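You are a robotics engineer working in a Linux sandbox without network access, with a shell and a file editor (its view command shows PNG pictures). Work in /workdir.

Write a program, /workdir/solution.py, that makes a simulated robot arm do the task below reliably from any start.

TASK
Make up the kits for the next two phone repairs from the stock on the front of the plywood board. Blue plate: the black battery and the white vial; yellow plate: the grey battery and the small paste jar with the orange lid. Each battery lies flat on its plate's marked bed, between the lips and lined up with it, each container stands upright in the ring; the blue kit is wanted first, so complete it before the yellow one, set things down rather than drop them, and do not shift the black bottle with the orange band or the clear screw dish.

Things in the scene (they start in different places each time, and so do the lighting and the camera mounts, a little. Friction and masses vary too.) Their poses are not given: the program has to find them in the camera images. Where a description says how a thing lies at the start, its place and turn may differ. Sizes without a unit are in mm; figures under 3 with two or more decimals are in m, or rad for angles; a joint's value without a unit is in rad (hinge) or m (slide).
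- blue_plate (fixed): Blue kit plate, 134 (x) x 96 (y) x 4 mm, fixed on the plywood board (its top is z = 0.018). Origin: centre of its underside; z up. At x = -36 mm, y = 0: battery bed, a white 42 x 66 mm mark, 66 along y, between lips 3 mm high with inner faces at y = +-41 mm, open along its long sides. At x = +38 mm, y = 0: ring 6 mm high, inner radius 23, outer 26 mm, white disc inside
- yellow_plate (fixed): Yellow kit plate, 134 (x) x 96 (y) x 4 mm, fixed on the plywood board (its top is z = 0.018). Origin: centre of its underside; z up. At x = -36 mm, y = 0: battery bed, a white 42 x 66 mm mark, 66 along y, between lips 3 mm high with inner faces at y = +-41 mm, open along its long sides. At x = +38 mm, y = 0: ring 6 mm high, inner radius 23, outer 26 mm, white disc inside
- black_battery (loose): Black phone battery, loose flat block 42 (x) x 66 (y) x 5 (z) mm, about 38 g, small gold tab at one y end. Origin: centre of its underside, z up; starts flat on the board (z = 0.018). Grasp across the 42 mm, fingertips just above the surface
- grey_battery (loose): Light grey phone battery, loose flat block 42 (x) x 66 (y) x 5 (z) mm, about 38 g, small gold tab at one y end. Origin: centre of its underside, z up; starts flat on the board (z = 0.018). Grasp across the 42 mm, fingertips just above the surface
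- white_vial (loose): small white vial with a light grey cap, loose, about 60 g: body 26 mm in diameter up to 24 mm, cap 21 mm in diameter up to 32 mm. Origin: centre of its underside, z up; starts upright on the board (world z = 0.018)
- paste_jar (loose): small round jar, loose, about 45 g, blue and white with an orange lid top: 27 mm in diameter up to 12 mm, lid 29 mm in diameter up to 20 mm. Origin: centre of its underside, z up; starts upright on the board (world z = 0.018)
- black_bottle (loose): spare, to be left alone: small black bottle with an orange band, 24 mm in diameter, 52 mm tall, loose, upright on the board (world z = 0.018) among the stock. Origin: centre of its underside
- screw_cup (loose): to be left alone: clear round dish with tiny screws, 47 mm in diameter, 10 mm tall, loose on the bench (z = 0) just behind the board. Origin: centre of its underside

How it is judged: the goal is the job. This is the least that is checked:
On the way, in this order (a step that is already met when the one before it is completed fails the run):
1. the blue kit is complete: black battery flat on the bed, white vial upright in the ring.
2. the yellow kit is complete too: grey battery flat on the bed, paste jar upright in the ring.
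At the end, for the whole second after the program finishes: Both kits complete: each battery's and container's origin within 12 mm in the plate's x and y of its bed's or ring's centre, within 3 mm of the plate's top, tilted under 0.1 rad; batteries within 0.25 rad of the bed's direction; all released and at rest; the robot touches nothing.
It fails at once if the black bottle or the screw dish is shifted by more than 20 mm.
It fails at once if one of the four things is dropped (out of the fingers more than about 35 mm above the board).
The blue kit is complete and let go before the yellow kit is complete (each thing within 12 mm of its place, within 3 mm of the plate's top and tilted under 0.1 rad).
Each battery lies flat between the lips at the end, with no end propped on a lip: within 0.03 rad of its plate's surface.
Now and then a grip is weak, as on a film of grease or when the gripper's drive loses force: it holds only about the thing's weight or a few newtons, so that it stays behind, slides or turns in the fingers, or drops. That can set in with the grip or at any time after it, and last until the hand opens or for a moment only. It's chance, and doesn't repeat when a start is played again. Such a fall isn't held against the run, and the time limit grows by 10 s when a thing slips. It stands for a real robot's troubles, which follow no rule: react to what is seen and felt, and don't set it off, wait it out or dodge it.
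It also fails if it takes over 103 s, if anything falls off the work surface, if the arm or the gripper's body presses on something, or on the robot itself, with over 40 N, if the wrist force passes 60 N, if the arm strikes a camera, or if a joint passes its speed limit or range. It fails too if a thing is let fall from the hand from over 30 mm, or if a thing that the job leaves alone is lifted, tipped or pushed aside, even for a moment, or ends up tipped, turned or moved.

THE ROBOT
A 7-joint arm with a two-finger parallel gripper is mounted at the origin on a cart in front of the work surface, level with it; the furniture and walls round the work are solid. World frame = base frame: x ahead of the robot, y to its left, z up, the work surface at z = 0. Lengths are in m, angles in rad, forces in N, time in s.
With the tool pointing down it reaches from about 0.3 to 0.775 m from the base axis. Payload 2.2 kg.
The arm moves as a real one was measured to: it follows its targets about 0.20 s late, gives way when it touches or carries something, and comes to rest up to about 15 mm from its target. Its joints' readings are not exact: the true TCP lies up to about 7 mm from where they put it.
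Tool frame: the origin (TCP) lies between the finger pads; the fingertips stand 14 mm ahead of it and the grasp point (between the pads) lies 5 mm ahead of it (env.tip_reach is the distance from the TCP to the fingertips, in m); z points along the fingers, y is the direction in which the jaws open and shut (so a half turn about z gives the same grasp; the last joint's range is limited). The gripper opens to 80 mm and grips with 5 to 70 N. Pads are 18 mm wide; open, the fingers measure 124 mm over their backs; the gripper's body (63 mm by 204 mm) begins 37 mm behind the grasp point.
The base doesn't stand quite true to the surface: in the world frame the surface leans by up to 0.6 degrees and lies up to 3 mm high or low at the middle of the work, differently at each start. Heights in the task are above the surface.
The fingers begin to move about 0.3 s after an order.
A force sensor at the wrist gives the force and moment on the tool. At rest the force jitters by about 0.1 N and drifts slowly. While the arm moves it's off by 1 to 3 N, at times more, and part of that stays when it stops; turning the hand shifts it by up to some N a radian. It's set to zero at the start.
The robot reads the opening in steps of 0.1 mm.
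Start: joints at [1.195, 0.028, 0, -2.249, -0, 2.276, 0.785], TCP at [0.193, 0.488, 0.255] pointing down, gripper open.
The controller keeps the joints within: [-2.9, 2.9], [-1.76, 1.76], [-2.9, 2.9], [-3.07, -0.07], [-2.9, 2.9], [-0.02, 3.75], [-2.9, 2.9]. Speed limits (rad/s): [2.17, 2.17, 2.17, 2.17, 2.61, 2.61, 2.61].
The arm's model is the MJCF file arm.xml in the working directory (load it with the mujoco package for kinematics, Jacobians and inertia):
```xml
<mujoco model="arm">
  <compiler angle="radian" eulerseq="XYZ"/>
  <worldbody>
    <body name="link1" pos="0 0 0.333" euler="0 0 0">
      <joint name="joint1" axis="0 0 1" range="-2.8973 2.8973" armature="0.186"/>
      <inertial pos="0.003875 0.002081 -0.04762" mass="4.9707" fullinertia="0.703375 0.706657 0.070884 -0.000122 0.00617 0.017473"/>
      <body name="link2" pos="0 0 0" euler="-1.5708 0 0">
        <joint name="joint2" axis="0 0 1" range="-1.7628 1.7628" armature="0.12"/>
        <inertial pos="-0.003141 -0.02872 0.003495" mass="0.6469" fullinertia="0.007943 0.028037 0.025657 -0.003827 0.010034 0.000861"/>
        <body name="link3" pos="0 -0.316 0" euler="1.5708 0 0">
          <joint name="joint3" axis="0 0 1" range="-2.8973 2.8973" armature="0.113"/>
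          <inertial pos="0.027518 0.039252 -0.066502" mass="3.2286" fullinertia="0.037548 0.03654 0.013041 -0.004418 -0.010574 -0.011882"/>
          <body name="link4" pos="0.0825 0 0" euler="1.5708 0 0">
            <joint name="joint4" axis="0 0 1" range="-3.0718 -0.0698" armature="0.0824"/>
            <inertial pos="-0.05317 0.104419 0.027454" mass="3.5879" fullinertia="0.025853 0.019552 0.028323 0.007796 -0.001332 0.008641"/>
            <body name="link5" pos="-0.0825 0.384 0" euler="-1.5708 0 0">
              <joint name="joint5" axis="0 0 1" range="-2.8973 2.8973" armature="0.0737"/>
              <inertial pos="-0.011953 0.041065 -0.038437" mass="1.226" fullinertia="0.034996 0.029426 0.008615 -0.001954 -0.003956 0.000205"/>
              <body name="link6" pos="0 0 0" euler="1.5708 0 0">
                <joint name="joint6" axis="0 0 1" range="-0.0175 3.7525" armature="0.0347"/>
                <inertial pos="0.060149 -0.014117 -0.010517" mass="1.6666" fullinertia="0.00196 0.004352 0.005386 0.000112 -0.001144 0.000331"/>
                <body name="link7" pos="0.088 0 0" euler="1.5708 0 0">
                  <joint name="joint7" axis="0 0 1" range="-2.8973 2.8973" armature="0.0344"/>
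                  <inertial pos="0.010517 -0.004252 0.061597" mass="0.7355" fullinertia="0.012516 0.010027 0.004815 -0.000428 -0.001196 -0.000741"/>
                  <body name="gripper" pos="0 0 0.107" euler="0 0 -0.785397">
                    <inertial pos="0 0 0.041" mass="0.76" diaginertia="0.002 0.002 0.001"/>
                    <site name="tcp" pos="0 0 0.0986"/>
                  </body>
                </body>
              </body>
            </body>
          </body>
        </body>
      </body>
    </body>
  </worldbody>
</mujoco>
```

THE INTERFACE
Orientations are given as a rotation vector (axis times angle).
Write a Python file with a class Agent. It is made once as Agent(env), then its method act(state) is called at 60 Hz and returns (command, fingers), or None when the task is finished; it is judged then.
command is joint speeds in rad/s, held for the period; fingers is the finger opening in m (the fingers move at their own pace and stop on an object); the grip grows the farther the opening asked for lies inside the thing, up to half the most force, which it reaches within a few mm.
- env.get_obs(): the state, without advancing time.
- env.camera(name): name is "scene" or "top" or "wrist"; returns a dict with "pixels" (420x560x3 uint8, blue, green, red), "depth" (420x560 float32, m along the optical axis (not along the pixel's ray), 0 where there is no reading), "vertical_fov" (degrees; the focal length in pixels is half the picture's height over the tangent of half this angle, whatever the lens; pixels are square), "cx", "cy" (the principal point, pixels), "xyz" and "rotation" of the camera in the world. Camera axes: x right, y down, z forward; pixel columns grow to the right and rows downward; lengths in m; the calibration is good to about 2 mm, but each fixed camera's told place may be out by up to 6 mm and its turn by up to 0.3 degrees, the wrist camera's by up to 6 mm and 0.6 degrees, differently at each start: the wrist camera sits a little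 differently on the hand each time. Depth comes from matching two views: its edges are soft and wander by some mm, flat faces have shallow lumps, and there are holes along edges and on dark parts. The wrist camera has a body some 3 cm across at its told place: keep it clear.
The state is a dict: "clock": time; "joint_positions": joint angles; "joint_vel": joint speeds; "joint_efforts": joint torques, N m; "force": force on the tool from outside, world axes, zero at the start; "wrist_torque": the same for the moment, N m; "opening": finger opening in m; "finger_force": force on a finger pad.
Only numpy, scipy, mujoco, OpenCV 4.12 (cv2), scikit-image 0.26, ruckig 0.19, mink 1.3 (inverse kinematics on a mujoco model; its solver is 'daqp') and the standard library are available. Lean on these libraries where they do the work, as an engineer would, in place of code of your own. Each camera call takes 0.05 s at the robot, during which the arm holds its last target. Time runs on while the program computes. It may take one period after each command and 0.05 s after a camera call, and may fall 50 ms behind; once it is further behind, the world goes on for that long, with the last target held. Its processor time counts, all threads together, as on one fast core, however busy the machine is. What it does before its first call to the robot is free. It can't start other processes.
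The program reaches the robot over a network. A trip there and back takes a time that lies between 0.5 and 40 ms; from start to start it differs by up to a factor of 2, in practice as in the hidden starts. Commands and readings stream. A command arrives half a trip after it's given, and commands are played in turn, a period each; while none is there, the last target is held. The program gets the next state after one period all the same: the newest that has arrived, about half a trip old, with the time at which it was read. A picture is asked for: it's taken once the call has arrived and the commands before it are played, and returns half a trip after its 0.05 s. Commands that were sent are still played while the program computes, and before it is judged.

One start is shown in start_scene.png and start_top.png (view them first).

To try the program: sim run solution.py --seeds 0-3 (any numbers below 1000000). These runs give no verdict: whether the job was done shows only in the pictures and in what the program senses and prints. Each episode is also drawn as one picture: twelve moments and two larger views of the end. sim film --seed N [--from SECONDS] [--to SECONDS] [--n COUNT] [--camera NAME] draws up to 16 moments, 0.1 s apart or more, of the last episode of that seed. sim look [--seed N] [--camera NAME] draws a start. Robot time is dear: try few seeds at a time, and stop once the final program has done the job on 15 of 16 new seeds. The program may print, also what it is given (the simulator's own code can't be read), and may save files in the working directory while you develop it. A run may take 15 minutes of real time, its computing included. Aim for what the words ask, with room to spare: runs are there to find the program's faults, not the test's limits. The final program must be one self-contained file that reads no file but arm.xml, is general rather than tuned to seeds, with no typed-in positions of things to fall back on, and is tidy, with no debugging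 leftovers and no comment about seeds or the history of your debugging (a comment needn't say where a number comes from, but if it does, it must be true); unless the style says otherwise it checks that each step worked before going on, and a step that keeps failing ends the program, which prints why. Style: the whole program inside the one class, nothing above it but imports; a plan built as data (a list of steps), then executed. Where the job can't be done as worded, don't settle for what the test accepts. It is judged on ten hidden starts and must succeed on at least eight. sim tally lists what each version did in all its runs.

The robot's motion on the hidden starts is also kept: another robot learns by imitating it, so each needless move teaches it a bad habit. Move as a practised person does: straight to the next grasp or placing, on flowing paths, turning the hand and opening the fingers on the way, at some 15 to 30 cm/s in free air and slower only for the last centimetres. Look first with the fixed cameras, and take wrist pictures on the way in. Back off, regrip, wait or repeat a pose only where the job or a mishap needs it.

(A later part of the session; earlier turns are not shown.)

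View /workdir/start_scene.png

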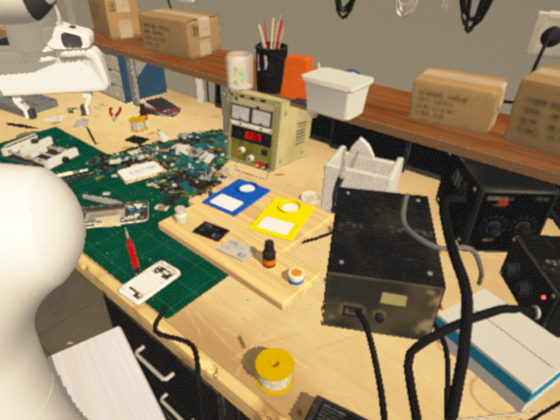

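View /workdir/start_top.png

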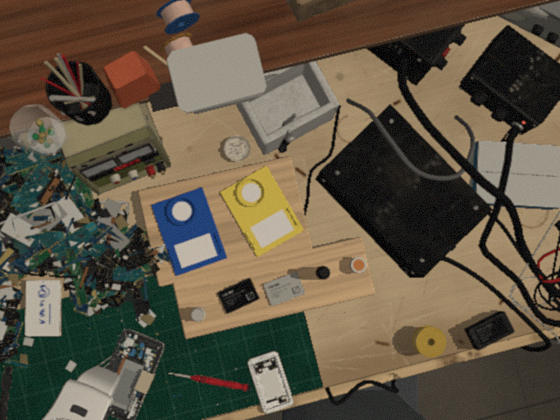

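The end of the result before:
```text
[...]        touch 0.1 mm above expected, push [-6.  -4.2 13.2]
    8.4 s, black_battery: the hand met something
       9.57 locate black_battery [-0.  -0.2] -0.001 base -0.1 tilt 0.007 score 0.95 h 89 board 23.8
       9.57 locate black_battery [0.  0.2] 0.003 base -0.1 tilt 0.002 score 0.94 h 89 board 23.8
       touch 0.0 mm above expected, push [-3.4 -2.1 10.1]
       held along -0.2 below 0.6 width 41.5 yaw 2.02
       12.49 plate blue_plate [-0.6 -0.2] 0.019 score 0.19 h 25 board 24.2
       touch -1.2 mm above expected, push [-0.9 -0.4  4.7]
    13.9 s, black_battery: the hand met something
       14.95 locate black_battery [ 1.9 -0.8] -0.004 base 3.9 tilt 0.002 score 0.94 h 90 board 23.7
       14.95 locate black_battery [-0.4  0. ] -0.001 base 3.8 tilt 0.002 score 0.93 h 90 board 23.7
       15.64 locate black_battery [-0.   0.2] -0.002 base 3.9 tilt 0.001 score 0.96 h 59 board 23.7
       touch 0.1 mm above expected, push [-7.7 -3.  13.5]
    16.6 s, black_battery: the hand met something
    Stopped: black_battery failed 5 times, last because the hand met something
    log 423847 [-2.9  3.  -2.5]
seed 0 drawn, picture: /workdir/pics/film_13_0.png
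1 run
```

```bash
cd /workdir; cat > show.py <<'E'
import pickle,sys,numpy as np
np.set_printoptions(suppress=True,linewidth=200,precision=1,floatmode='fixed')
log,pics=pickle.load(open('logs/%s.pk'%sys.argv[1],'rb')); a,b,n=float(sys.argv[2]),float(sys.argv[3]),int(sys.argv[4])
for i,(st,h,ref,r,dt) in enumerate(log):
    if a<=st['clock']<=b and (i%n==0 or dt>.016):
        v=(h-log[i-1][1])[:3]/max(st['clock']-log[i-1][0]['clock'],1e-3)
        print('%.2f'%st['clock'],'ref',ref[:3]*1e3,'%.2f'%ref[3],'err',(h-ref)*1e3,'v',v*1e3,'F',st['force'],'op %.1f ff %.1f'%(st['opening']*1e3,st['finger_force']),'cpu %.0f'%(dt*1e3))
E
python show.py 423847 0 2.7 5;python show.py 423847 2.7 3.3 1; python show.py 423847 10.3 14 4
```

```text
0.00 ref [192.5 487.9 241.1] 1.19 err [-0.0  0.0  0.0 -0.0  0.0  0.0] v [-309079.1  268659.0  213321.2] F [0.0 0.0 0.0] op 80.5 ff 0.0 cpu 603
0.47 ref [192.9 487.4 239.9] 1.20 err [-0.4  0.4  1.2 -1.7 -0.0 -0.0] v [0.7 0.3 0.4] F [-0.1  0.0  0.1] op 80.5 ff 0.0 cpu 1
0.55 ref [194.8 485.4 234.8] 1.21 err [ -2.3   2.3   6.1 -10.1   0.4   0.0] v [-1.3 -6.3 -6.7] F [-0.0  0.2  0.2] op 80.5 ff 0.0 cpu 0
0.63 ref [199.0 480.9 224.5] 1.22 err [ -6.2   5.3  13.9 -26.7   2.7   0.0] v [ 12.5 -26.4 -53.1] F [-0.8  1.0  0.7] op 80.5 ff 0.0 cpu 0
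0.72 ref [205.9 473.4 209.3] 1.25 err [-10.5   9.3  21.4 -45.8   4.0   0.1] v [  44.0  -55.2 -121.8] F [-1.6  0.1  1.2] op 80.3 ff 0.0 cpu 0
0.80 ref [215.6 462.8 190.6] 1.30 err [-14.8  13.5  26.4 -65.7   5.7   0.4] v [  79.3  -89.7 -189.0] F [-1.5  1.1  0.3] op 75.1 ff 0.0 cpu 0
0.88 ref [228.1 449.4 170.7] 1.35 err [-18.8  17.6  28.0 -84.6   7.4   1.0] v [ 118.4 -128.0 -236.9] F [-1.8 -0.0 -0.2] op 68.2 ff 0.0 cpu 0
0.97 ref [242.9 433.3 151.8] 1.42 err [ -22.2   21.2   26.1 -100.7    8.6    1.8] v [ 149.8 -160.9 -254.6] F [-2.3 -0.4 -1.2] op 66.4 ff 0.0 cpu 0
1.05 ref [259.5 415.4 136.1] 1.49 err [ -24.7   24.2   20.9 -113.0    8.8    2.8] v [ 179.3 -189.4 -240.8] F [-0.8  0.9 -0.1] op 66.0 ff 0.0 cpu 1
1.13 ref [277.2 396.2 125.2] 1.57 err [ -26.2   26.5   13.8 -120.5    7.5    3.5] v [ 204.8 -209.7 -196.8] F [ 0.2  1.3 -1.3] op 66.0 ff 0.0 cpu 1
1.22 ref [295.3 376.6 119.5] 1.65 err [ -26.4   27.8    6.1 -122.9    5.3    3.3] v [ 220.2 -222.5 -133.1] F [ 0.8  0.8 -2.5] op 66.0 ff 0.0 cpu 1
1.30 ref [313.1 357.4 118.0] 1.73 err [ -25.3   28.1    0.1 -120.0    2.5    2.0] v [ 228.0 -227.9  -61.2] F [-2.0 -0.1 -1.8] op 66.0 ff 0.0 cpu 0
1.38 ref [329.7 339.5 118.0] 1.80 err [ -23.0   27.2   -2.0 -111.9   -0.1   -0.1] v [ 227.3 -223.7   -5.0] F [ 0.5  1.8 -0.5] op 66.0 ff 0.0 cpu 0
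1.47 ref [344.5 323.4 118.0] 1.86 err [-19.7  25.1  -0.8 -99.1  -1.7  -2.4] v [ 210.0 -213.1   23.1] F [ 0.1 -0.3 -0.7] op 66.0 ff 0.0 cpu 0
1.55 ref [357.0 309.9 117.9] 1.92 err [-15.9  21.8   1.2 -82.7  -2.7  -5.0] v [ 183.1 -194.9   19.0] F [-0.2  0.6  0.5] op 66.0 ff 0.0 cpu 0
1.63 ref [366.9 299.3 116.6] 1.96 err [-12.0  17.5   3.7 -63.7  -2.9  -7.1] v [ 152.5 -167.6    9.4] F [ 0.2 -0.6  1.5] op 66.0 ff 0.0 cpu 2
1.70 ref [372.6 293.0 113.7] 1.99 err [ -9.0  13.7   6.6 -47.6  -2.4  -7.3] v [ 118.8 -142.7   -5.0] F [ 0.0 -0.5 -0.0] op 66.0 ff 0.0 cpu 102
1.80 ref [373.8 291.7 112.7] 1.99 err [-1.1  3.0  5.6 -5.7 -1.2 -4.9] v [  90.5 -119.5  -19.8] F [-0.6 -0.2  0.4] op 66.0 ff 0.0 cpu 1
1.88 ref [378.4 287.1 106.4] 2.01 err [-1.7  1.5  7.8 -0.1 -0.4 -2.4] v [ 32.2 -55.4 -54.5] F [ 0.5 -1.0 -0.3] op 66.0 ff 0.0 cpu 0
1.97 ref [381.3 284.7  98.2] 2.02 err [-3.0  1.2 11.1  8.7  0.0 -0.4] v [ 13.8 -18.7 -62.8] F [ 0.2 -0.8  0.0] op 66.0 ff 0.0 cpu 0
2.05 ref [382.7 284.0  87.9] 2.01 err [-3.2  1.1 15.4 15.8  0.0 -0.6] v [ 15.0  -5.0 -77.7] F [ 0.2 -0.0  0.4] op 66.0 ff 0.0 cpu 0
2.13 ref [383.1 283.9  75.3] 2.01 err [-2.5  1.0 20.1 15.7 -0.1 -1.2] v [  13.2   -2.7 -108.3] F [-0.9  0.1  1.0] op 66.0 ff 0.0 cpu 0
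2.22 ref [383.1 283.9  62.1] 2.01 err [-1.6  0.7 22.5 11.0 -0.1 -1.5] v [   8.3   -2.0 -142.8] F [-1.5 -0.6  0.9] op 66.0 ff 0.0 cpu 0
2.23 ref [383.1 283.9  59.6] 2.01 err [-1.5  0.6 22.6  9.5 -0.1 -1.5] v [   7.4   -5.4 -150.0] F [-0.6  0.4  0.8] op 66.0 ff 0.0 cpu 117
2.38 ref [383.1 283.9  50.3] 2.01 err [-1.2  0.1  9.0  1.4  0.3  0.1] v [  -1.0   -4.3 -153.9] F [-1.4 -0.5 -0.7] op 66.0 ff 0.0 cpu 1
2.46 ref [383.1 283.6  40.9] 2.01 err [-1.2  0.1  7.8 -1.6  0.9  2.9] v [   4.3    0.2 -110.4] F [-0.7  0.0 -1.1] op 66.0 ff 0.0 cpu 1
2.54 ref [383.1 283.3  34.5] 2.02 err [-0.4  0.7  6.9 -4.1  0.7  2.0] v [ 10.6   4.7 -74.2] F [-1.6 -0.2 -0.3] op 66.0 ff 0.0 cpu 2
2.62 ref [383.1 283.2  30.1] 2.02 err [ 0.3  1.1  6.3 -5.8  0.3 -0.1] v [  7.8   1.9 -49.7] F [-0.2 -0.3 -0.5] op 66.0 ff 0.0 cpu 0
2.71 ref [383.1 283.1  27.6] 2.02 err [ 0.8  1.0  5.4 -4.8 -0.0 -1.9] v [  3.4  -2.4 -35.8] F [-0.6  0.2 -0.5] op 66.0 ff 0.0 cpu 2
2.73 ref [383.1 283.1  27.3] 2.02 err [ 0.8  1.0  5.2 -4.6 -0.1 -2.1] v [  2.5  -1.0 -32.8] F [-0.3  0.3 -1.0] op 66.0 ff 0.0 cpu 0
2.74 ref [383.1 283.1  26.9] 2.02 err [ 0.9  1.0  5.1 -4.4 -0.2 -2.5] v [  3.1  -0.8 -29.6] F [-0.3  0.3 -0.9] op 66.0 ff 0.0 cpu 0
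2.76 ref [383.1 283.1  26.6] 2.02 err [ 0.9  1.0  5.0 -4.3 -0.2 -2.6] v [  0.7  -3.1 -29.0] F [-0.2  0.4 -0.7] op 66.0 ff 0.0 cpu 1
2.77 ref [383.1 283.1  26.2] 2.02 err [ 0.9  0.9  4.9 -4.2 -0.2 -2.8] v [ -1.2  -1.4 -25.8] F [-0.1  0.0 -0.9] op 66.0 ff 0.0 cpu 0
2.79 ref [383.1 283.1  25.8] 2.02 err [ 0.8  0.9  4.9 -4.2 -0.3 -2.9] v [ -1.8  -1.5 -23.6] F [-0.3  0.2 -0.5] op 66.0 ff 0.0 cpu 0
2.81 ref [383.1 283.1  25.5] 2.02 err [ 0.8  0.9  4.9 -4.2 -0.3 -3.1] v [ -2.3  -1.4 -21.1] F [-0.4 -0.0 -0.2] op 66.0 ff 0.0 cpu 0
2.83 ref [383.1 283.1  25.1] 2.02 err [ 0.8  0.8  4.9 -4.2 -0.3 -3.1] v [ -2.1  -3.8 -20.2] F [-0.7  0.1 -0.1] op 66.0 ff 0.0 cpu 1
2.84 ref [383.1 283.1  24.7] 2.02 err [ 0.7  0.8  5.0 -4.2 -0.3 -3.1] v [ -3.9  -1.6 -17.8] F [-0.5 -0.2 -0.1] op 66.0 ff 0.0 cpu 0
2.86 ref [383.1 283.1  24.4] 2.02 err [ 0.6  0.8  5.1 -4.1 -0.3 -3.2] v [ -2.5  -1.2 -17.5] F [-0.6 -0.3  0.1] op 66.0 ff 0.0 cpu 0
2.88 ref [383.1 283.1  24.0] 2.02 err [ 0.6  0.7  5.1 -4.3 -0.3 -3.2] v [ -2.1  -3.6 -17.5] F [-0.5 -0.4 -0.1] op 66.0 ff 0.0 cpu 0
2.89 ref [383.1 283.1  23.6] 2.02 err [ 0.6  0.7  5.2 -4.2 -0.3 -3.2] v [ -3.8  -0.7 -17.9] F [-0.6 -0.5  0.3] op 66.0 ff 0.0 cpu 3
2.91 ref [383.1 283.1  23.3] 2.02 err [ 0.5  0.6  5.3 -4.2 -0.3 -3.2] v [ -3.3  -3.7 -18.8] F [-0.4 -0.3  0.1] op 66.0 ff 0.0 cpu 0
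2.92 ref [383.1 283.1  22.9] 2.02 err [ 0.4  0.6  5.3 -4.2 -0.3 -3.1] v [ -3.6  -2.1 -19.5] F [ 0.0 -0.2 -0.0] op 66.0 ff 0.0 cpu 1
2.94 ref [383.1 283.1  22.5] 2.02 err [ 0.4  0.5  5.3 -4.2 -0.3 -3.1] v [ -4.3  -3.0 -19.9] F [ 0.0  0.2 -0.0] op 66.0 ff 0.0 cpu 1
2.96 ref [383.1 283.1  22.2] 2.02 err [ 0.3  0.5  5.3 -4.2 -0.3 -3.0] v [ -4.4  -4.0 -22.5] F [-0.5  0.1  0.3] op 66.0 ff 0.0 cpu 1
2.98 ref [383.1 283.1  21.8] 2.02 err [ 0.2  0.4  5.3 -4.1 -0.3 -2.9] v [ -5.1  -2.5 -22.3] F [-0.5 -0.2  0.2] op 66.0 ff 0.0 cpu 1
2.99 ref [383.1 283.1  21.4] 2.02 err [ 0.1  0.4  5.3 -4.2 -0.2 -2.8] v [ -4.1  -4.0 -22.6] F [-0.6 -0.4  0.0] op 66.0 ff 0.0 cpu 1
3.01 ref [383.1 283.1  21.1] 2.02 err [ 0.0  0.3  5.3 -4.2 -0.2 -2.7] v [ -5.8  -3.8 -25.5] F [-0.9 -0.6  0.3] op 66.0 ff 0.0 cpu 2
3.02 ref [383.1 283.1  20.7] 2.02 err [-0.0  0.3  5.2 -4.2 -0.2 -2.6] v [ -4.2  -3.2 -24.0] F [-0.6 -0.5  0.5] op 66.0 ff 0.0 cpu 0
3.04 ref [383.1 283.1  20.3] 2.02 err [-0.1  0.2  5.2 -4.2 -0.1 -2.4] v [ -4.4  -3.7 -25.1] F [-0.6  0.0  0.3] op 66.0 ff 0.0 cpu 1
3.06 ref [383.1 283.1  20.0] 2.02 err [-0.2  0.2  5.1 -4.2 -0.1 -2.3] v [ -3.3  -1.9 -24.7] F [-0.4 -0.0  0.3] op 66.0 ff 0.0 cpu 1
3.08 ref [383.1 283.1  19.6] 2.02 err [-0.2  0.1  5.1 -4.2 -0.1 -2.2] v [ -2.4  -2.5 -24.8] F [-0.3  0.3  0.1] op 66.0 ff 0.0 cpu 0
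3.09 ref [383.1 283.1  19.2] 2.02 err [-0.2  0.1  5.0 -4.2 -0.1 -2.0] v [ -2.5  -3.0 -25.3] F [-0.3  0.6  0.1] op 66.0 ff 0.0 cpu 0
3.11 ref [383.1 283.1  18.9] 2.02 err [-0.3  0.1  5.0 -4.2 -0.0 -1.9] v [ -2.9  -0.1 -26.1] F [-1.0 -0.3  3.0] op 66.0 ff 2.3 cpu 0
3.12 ref [383.1 283.1  18.9] 2.02 err [-0.2  0.1  4.8 -4.2 -0.2 -2.6] v [  5.9   3.7 -10.6] F [-9.3 -6.1 18.7] op 65.9 ff 10.4 cpu 0
3.14 ref [383.1 283.1  19.0] 2.02 err [-0.2  0.1  4.8 -4.2 -0.2 -2.7] v [0.6 0.2 4.8] F [-5.9 -4.2  9.0] op 65.9 ff 4.5 cpu 0
3.16 ref [383.1 283.1  19.1] 2.02 err [-0.2  0.2  4.7 -4.2 -0.2 -2.8] v [-0.3  1.0  1.2] F [-4.7 -3.1  6.3] op 65.9 ff 3.0 cpu 0
3.17 ref [383.1 283.1  19.2] 2.02 err [-0.2  0.2  4.5 -4.2 -0.2 -2.8] v [ 0.8 -0.0 -0.3] F [-4.8 -3.3  7.9] op 65.9 ff 4.4 cpu 1
3.19 ref [383.1 283.1  19.4] 2.02 err [-0.2  0.1  4.3 -4.2 -0.2 -2.8] v [-0.5 -1.1 -0.3] F [-4.5 -3.4  6.4] op 65.9 ff 3.1 cpu 1
3.21 ref [383.1 283.1  19.6] 2.02 err [-0.2  0.1  4.1 -4.2 -0.2 -2.8] v [0.6 0.9 0.5] F [-4.7 -3.3  7.5] op 65.9 ff 4.0 cpu 1
3.23 ref [383.1 283.1  19.8] 2.02 err [-0.2  0.1  4.0 -4.2 -0.2 -2.8] v [-0.8 -0.5 -0.3] F [-4.5 -3.4  7.1] op 65.9 ff 3.6 cpu 3
3.24 ref [383.1 283.1  19.9] 2.02 err [-0.1  0.2  3.9 -4.2 -0.3 -2.9] v [1.9 2.4 3.2] F [-4.3 -2.9  5.6] op 65.9 ff 3.0 cpu 3
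3.26 ref [383.1 283.1  20.0] 2.02 err [-0.1  0.2  3.8 -4.2 -0.3 -2.9] v [ 0.1 -0.4  1.4] F [-3.5 -2.4  3.7] op 65.9 ff 1.9 cpu 1
3.27 ref [383.1 283.1  20.1] 2.02 err [-0.1  0.2  3.7 -4.2 -0.3 -3.0] v [0.5 1.2 0.3] F [-1.7 -1.0  2.1] op 65.9 ff 1.1 cpu 0
3.29 ref [383.1 283.1  20.1] 2.02 err [-0.1  0.2  3.8 -4.1 -0.3 -3.0] v [ 1.2 -1.2  1.1] F [-2.0 -1.2  2.2] op 65.9 ff 1.2 cpu 3
10.34 ref [383.2 283.6  61.2] 2.02 err [-1.7 -1.4  7.4  0.3  0.6  2.9] v [  4.3   3.6 -78.4] F [-0.7 -0.4 -0.9] op 66.0 ff 0.0 cpu 2
10.41 ref [383.2 283.6  54.2] 2.02 err [-1.2 -1.0  9.8  0.4  0.5  2.1] v [  7.1   6.3 -66.7] F [-1.3  0.4  0.4] op 66.0 ff 0.0 cpu 4
10.47 ref [383.2 283.6  46.9] 2.02 err [-0.8 -0.7 12.0  0.4  0.3  1.1] v [  5.8   6.2 -82.0] F [-0.1 -0.0  0.8] op 66.0 ff 0.0 cpu 0
10.54 ref [383.2 283.6  40.4] 2.02 err [-0.4 -0.4 12.3  0.4  0.1  0.4] v [   4.2    3.5 -100.0] F [ 0.4 -0.5  0.7] op 66.0 ff 0.0 cpu 2
10.61 ref [383.2 283.6  35.2] 2.02 err [-0.2 -0.2 10.6  0.5  0.0  0.1] v [   2.1    2.0 -105.8] F [-0.4 -0.9 -0.1] op 66.0 ff 0.0 cpu 3
10.68 ref [383.2 283.6  31.1] 2.02 err [-0.1 -0.1  7.9  0.5 -0.0 -0.0] v [  1.1   1.0 -94.5] F [-0.2 -0.5  0.7] op 66.0 ff 0.0 cpu 2
10.74 ref [383.2 283.6  28.6] 2.02 err [-0.1 -0.1  5.0  0.5 -0.0 -0.0] v [  1.9   2.9 -73.6] F [-0.2 -0.8  0.0] op 66.0 ff 0.0 cpu 1
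10.81 ref [383.2 283.6  27.0] 2.02 err [ 0.1  0.0  2.5  0.5 -0.0 -0.2] v [  3.8   0.1 -53.4] F [-1.0 -0.8 -0.3] op 66.0 ff 0.0 cpu 0
10.88 ref [383.2 283.6  25.6] 2.02 err [ 0.3  0.2  1.4  0.5 -0.1 -0.5] v [  2.6   1.2 -29.8] F [-0.7 -0.3 -0.3] op 66.0 ff 0.0 cpu 1
10.94 ref [383.2 283.6  24.1] 2.02 err [ 0.4  0.3  1.5  0.5 -0.2 -0.8] v [  1.7   1.2 -16.0] F [-0.4 -0.3 -0.2] op 66.0 ff 0.0 cpu 0
11.01 ref [383.2 283.6  22.7] 2.02 err [ 0.4  0.3  1.9  0.5 -0.3 -1.2] v [  2.3   0.9 -13.3] F [-0.5 -0.1 -0.1] op 66.0 ff 0.0 cpu 0
11.07 ref [383.2 283.6  22.0] 2.02 err [ 0.4  0.3  1.8  0.5 -0.4 -2.0] v [ 3.4  2.1 -1.0] F [-6.3 -4.0 10.3] op 65.9 ff 5.5 cpu 0
11.14 ref [383.2 283.6  22.8] 2.02 err [ 0.5  0.3  1.0  0.5 -0.4 -2.1] v [ 0.9 -0.8  1.1] F [-5.5 -3.6  8.0] op 65.9 ff 4.0 cpu 1
11.21 ref [383.2 283.6  24.2] 2.02 err [ 0.5  0.4 -0.3  0.6 -0.5 -2.4] v [0.4 2.0 0.5] F [-0.3  0.4  0.1] op 65.9 ff 0.0 cpu 0
11.28 ref [383.2 283.6  24.8] 2.02 err [ 0.6  0.4 -0.8  0.5 -0.5 -2.5] v [2.0 0.4 3.0] F [-1.0 -0.1 -0.2] op 65.9 ff 0.0 cpu 0
11.34 ref [383.2 283.6  24.8] 2.02 err [ 0.6  0.5 -0.5  0.5 -0.5 -2.6] v [-0.3 -0.0  3.3] F [-0.6  0.1 -0.2] op 66.0 ff 0.0 cpu 0
11.41 ref [383.2 283.6  24.8] 2.02 err [ 0.6  0.5 -0.5  0.5 -0.5 -2.4] v [-0.2 -0.1 -0.7] F [-0.7 -0.4 -0.3] op 65.3 ff 0.0 cpu 0
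11.47 ref [383.2 283.6  24.8] 2.02 err [ 0.6  0.5 -0.5  0.6 -0.5 -2.5] v [ 0.8 -0.4  0.5] F [-0.7 -0.2 -0.5] op 60.6 ff 0.0 cpu 0
11.54 ref [383.2 283.6  24.8] 2.02 err [ 0.6  0.5 -0.5  0.5 -0.5 -2.4] v [ 0.9 -0.6  0.5] F [-0.8 -0.2 -0.4] op 54.4 ff 0.0 cpu 0
11.61 ref [383.2 283.6  24.8] 2.02 err [ 0.6  0.5 -0.5  0.5 -0.5 -2.4] v [-0.0 -0.2 -0.1] F [-0.9 -0.1 -0.3] op 47.8 ff 0.0 cpu 2
11.68 ref [383.2 283.6  24.8] 2.02 err [ 0.6  0.5 -0.5  0.5 -0.5 -2.5] v [ 1.2 -0.5  0.8] F [-0.7 -0.3 -0.2] op 41.5 ff 35.2 cpu 6
11.74 ref [383.2 283.6  25.6] 2.02 err [ 0.6  0.5 -1.3  0.6 -0.5 -2.4] v [ 0.4 -0.4 -0.2] F [-0.6 -0.1 -0.5] op 41.2 ff 35.0 cpu 2
11.81 ref [383.2 283.5  28.5] 2.02 err [ 0.6  0.5 -4.2  0.6 -0.5 -2.4] v [ 0.4 -0.1  0.4] F [-0.6 -0.0 -0.4] op 41.2 ff 35.0 cpu 0
11.88 ref [384.1 283.1  33.4] 2.01 err [-0.4  0.9 -8.9  1.4 -0.3 -1.4] v [-2.9 -2.6  8.7] F [-0.9 -0.4 -1.2] op 41.4 ff 19.7 cpu 0
11.94 ref [387.4 281.3  39.1] 2.01 err [ -3.8   2.5 -12.7   4.5   0.0   0.4] v [-0.1 -2.4 40.6] F [-0.1  0.0 -1.5] op 41.8 ff 7.1 cpu 2
12.01 ref [393.9 277.8  44.2] 2.01 err [ -9.5   5.6 -13.5   8.9  -0.1   1.4] v [23.0 -8.8 76.9] F [-1.5 -0.2 -1.8] op 41.9 ff 6.7 cpu 2
12.07 ref [403.8 272.4  47.3] 2.00 err [-16.3   9.1 -10.9  12.2  -0.5   1.5] v [ 62.5 -38.3  90.1] F [-1.4  1.1 -0.8] op 41.9 ff 6.7 cpu 4
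12.14 ref [416.6 265.6  48.3] 1.98 err [-22.5  12.1  -6.2  16.0  -0.7   1.1] v [121.1 -69.7  79.2] F [-1.3  0.4 -0.4] op 41.9 ff 6.7 cpu 0
12.21 ref [431.3 257.6  48.4] 1.97 err [-26.8  14.2  -2.2  18.9  -0.8   0.3] v [176.7 -98.5  47.1] F [-1.6 -0.5  0.9] op 41.9 ff 6.7 cpu 1
12.28 ref [447.0 249.2  48.4] 1.95 err [-29.1  15.0  -0.2  20.3  -1.0  -0.5] v [ 214.9 -120.8   20.4] F [-1.5  1.7 -0.2] op 41.9 ff 6.7 cpu 0
12.34 ref [462.3 240.9  48.4] 1.94 err [-29.0  14.6   0.5  20.0  -1.1  -1.2] v [ 236.1 -133.2    5.1] F [-0.7  1.1  0.0] op 41.9 ff 6.7 cpu 0
12.41 ref [476.0 233.5  48.4] 1.93 err [-26.5  12.9   0.7  17.8  -1.2  -1.8] v [ 244.9 -135.4    2.3] F [-1.5  1.0 -0.6] op 41.9 ff 6.7 cpu 0
12.47 ref [487.2 227.5  48.4] 1.92 err [-22.0  10.3   0.8  14.1  -1.2  -2.0] v [ 229.2 -125.5    1.0] F [-1.2  0.6  0.5] op 41.9 ff 6.7 cpu 1
12.49 ref [489.5 226.2  48.4] 1.91 err [-20.6   9.6   0.8  13.0  -1.2  -2.0] v [ 220.3 -119.0   -0.5] F [-0.8  1.4 -0.5] op 41.9 ff 6.7 cpu 188
12.62 ref [495.1 223.2  48.2] 1.91 err [-3.8  0.7  0.6 -1.6 -1.2 -1.2] v [140.0 -74.2  -4.3] F [ 0.3 -0.2  0.5] op 41.9 ff 6.7 cpu 3
12.68 ref [499.6 220.6  47.3] 1.91 err [-1.3 -0.1  1.0 -5.9 -1.1 -0.6] v [ 83.1 -35.1  -9.0] F [ 0.3 -1.2 -0.6] op 41.9 ff 6.7 cpu 1
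12.75 ref [501.3 219.4  45.4] 1.91 err [  0.5  -0.1   2.1 -11.6  -1.0   0.6] v [ 35.9  -9.6 -14.4] F [-0.3 -0.7  0.2] op 41.9 ff 6.7 cpu 0
12.82 ref [501.3 219.0  42.7] 1.92 err [  1.5   0.3   3.6 -14.0  -1.0   1.9] v [  1.7   5.1 -25.1] F [-0.0 -0.1 -0.2] op 41.9 ff 6.7 cpu 1
12.88 ref [501.2 218.9  39.5] 1.92 err [  0.5   1.0   4.6 -10.5  -1.4   5.2] v [-21.5   7.7 -36.1] F [-1.2  0.0 -0.1] op 41.9 ff 6.7 cpu 1
12.95 ref [501.2 218.9  36.1] 1.92 err [-0.4  1.5  5.3 -3.7 -2.0  6.4] v [ -9.2   5.0 -42.5] F [-0.8 -0.2  0.2] op 41.9 ff 6.7 cpu 0
13.02 ref [501.2 218.9  33.5] 1.92 err [-0.7  1.4  4.9  1.2 -2.2  5.5] v [ -5.8   0.1 -51.1] F [ 0.2 -0.9 -0.3] op 41.9 ff 6.7 cpu 1
13.08 ref [501.2 218.9  31.7] 1.92 err [-1.1  1.3  3.1  1.9 -2.3  4.5] v [ -6.5  -4.0 -53.1] F [ 0.3  0.1 -0.2] op 41.9 ff 6.7 cpu 0
13.15 ref [501.2 218.9  30.2] 1.92 err [-1.4  1.1  1.6  1.9 -2.4  3.9] v [ -4.3  -2.2 -38.6] F [-0.2 -0.3 -0.7] op 41.9 ff 6.7 cpu 1
13.22 ref [501.2 218.9  28.8] 1.92 err [-1.6  1.1  1.2  1.9 -2.4  3.1] v [ -1.6  -1.1 -22.4] F [-0.7 -0.1 -0.3] op 41.9 ff 6.7 cpu 0
13.28 ref [501.2 218.9  27.3] 1.92 err [-1.6  1.0  1.5  1.9 -2.5  2.3] v [  0.0  -0.8 -16.9] F [-0.7 -0.3 -0.6] op 41.9 ff 6.7 cpu 0
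13.35 ref [501.2 218.9  25.9] 1.92 err [-1.6  1.0  2.0  1.9 -2.6  1.4] v [  0.1   0.5 -12.6] F [-0.7 -0.3  0.9] op 41.9 ff 6.7 cpu 0
13.42 ref [501.2 218.9  25.6] 1.92 err [-1.2  1.2  2.0  1.9 -2.7 -1.0] v [ 6.9  4.3 -0.8] F [-0.7  0.1  0.9] op 41.9 ff 6.0 cpu 1
13.48 ref [501.2 218.9  26.4] 1.92 err [-0.8  1.4  1.1  1.8 -2.8 -2.5] v [ 6.9  1.8 -0.2] F [-1.4  0.2  2.1] op 41.9 ff 6.8 cpu 1
13.55 ref [501.2 218.9  27.3] 1.92 err [-0.6  1.4  0.3  1.8 -2.7 -2.9] v [0.4 0.3 0.3] F [-0.8  0.2  0.1] op 41.9 ff 6.6 cpu 0
13.62 ref [501.2 218.9  27.5] 1.92 err [-0.5  1.3  0.1  1.5 -2.6 -3.0] v [ 1.9 -2.1  1.0] F [-0.7  0.2 -0.3] op 41.9 ff 6.7 cpu 0
13.68 ref [501.2 218.9  27.5] 1.92 err [-0.5  1.1  0.1  1.3 -2.5 -2.7] v [ 0.2 -3.0 -1.0] F [-0.6  0.3  0.4] op 41.9 ff 6.7 cpu 0
13.75 ref [501.2 218.9  27.5] 1.92 err [-0.4  0.9  0.1  0.9 -2.3 -2.7] v [ 0.5 -3.1 -0.6] F [-0.9  0.1  0.0] op 43.5 ff 0.0 cpu 1
13.82 ref [501.2 218.9  28.3] 1.92 err [-0.3  0.6 -0.7  0.6 -2.1 -2.7] v [ 0.7 -2.9 -0.2] F [-2.0 -0.6  1.5] op 48.8 ff 0.8 cpu 1
13.88 ref [501.2 218.9  32.1] 1.92 err [-1.6  0.0 -4.2  0.6 -1.7  2.9] v [-46.0 -17.0  16.1] F [-7.7 -2.6  4.3] op 54.8 ff 2.7 cpu 0
13.95 ref [501.2 218.9  36.4] 1.92 err [-1.3  0.1 -6.8  0.6 -1.7  2.0] v [15.2  3.1 30.6] F [-1.5 -0.1 -0.4] op 57.4 ff 0.0 cpu 0
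```

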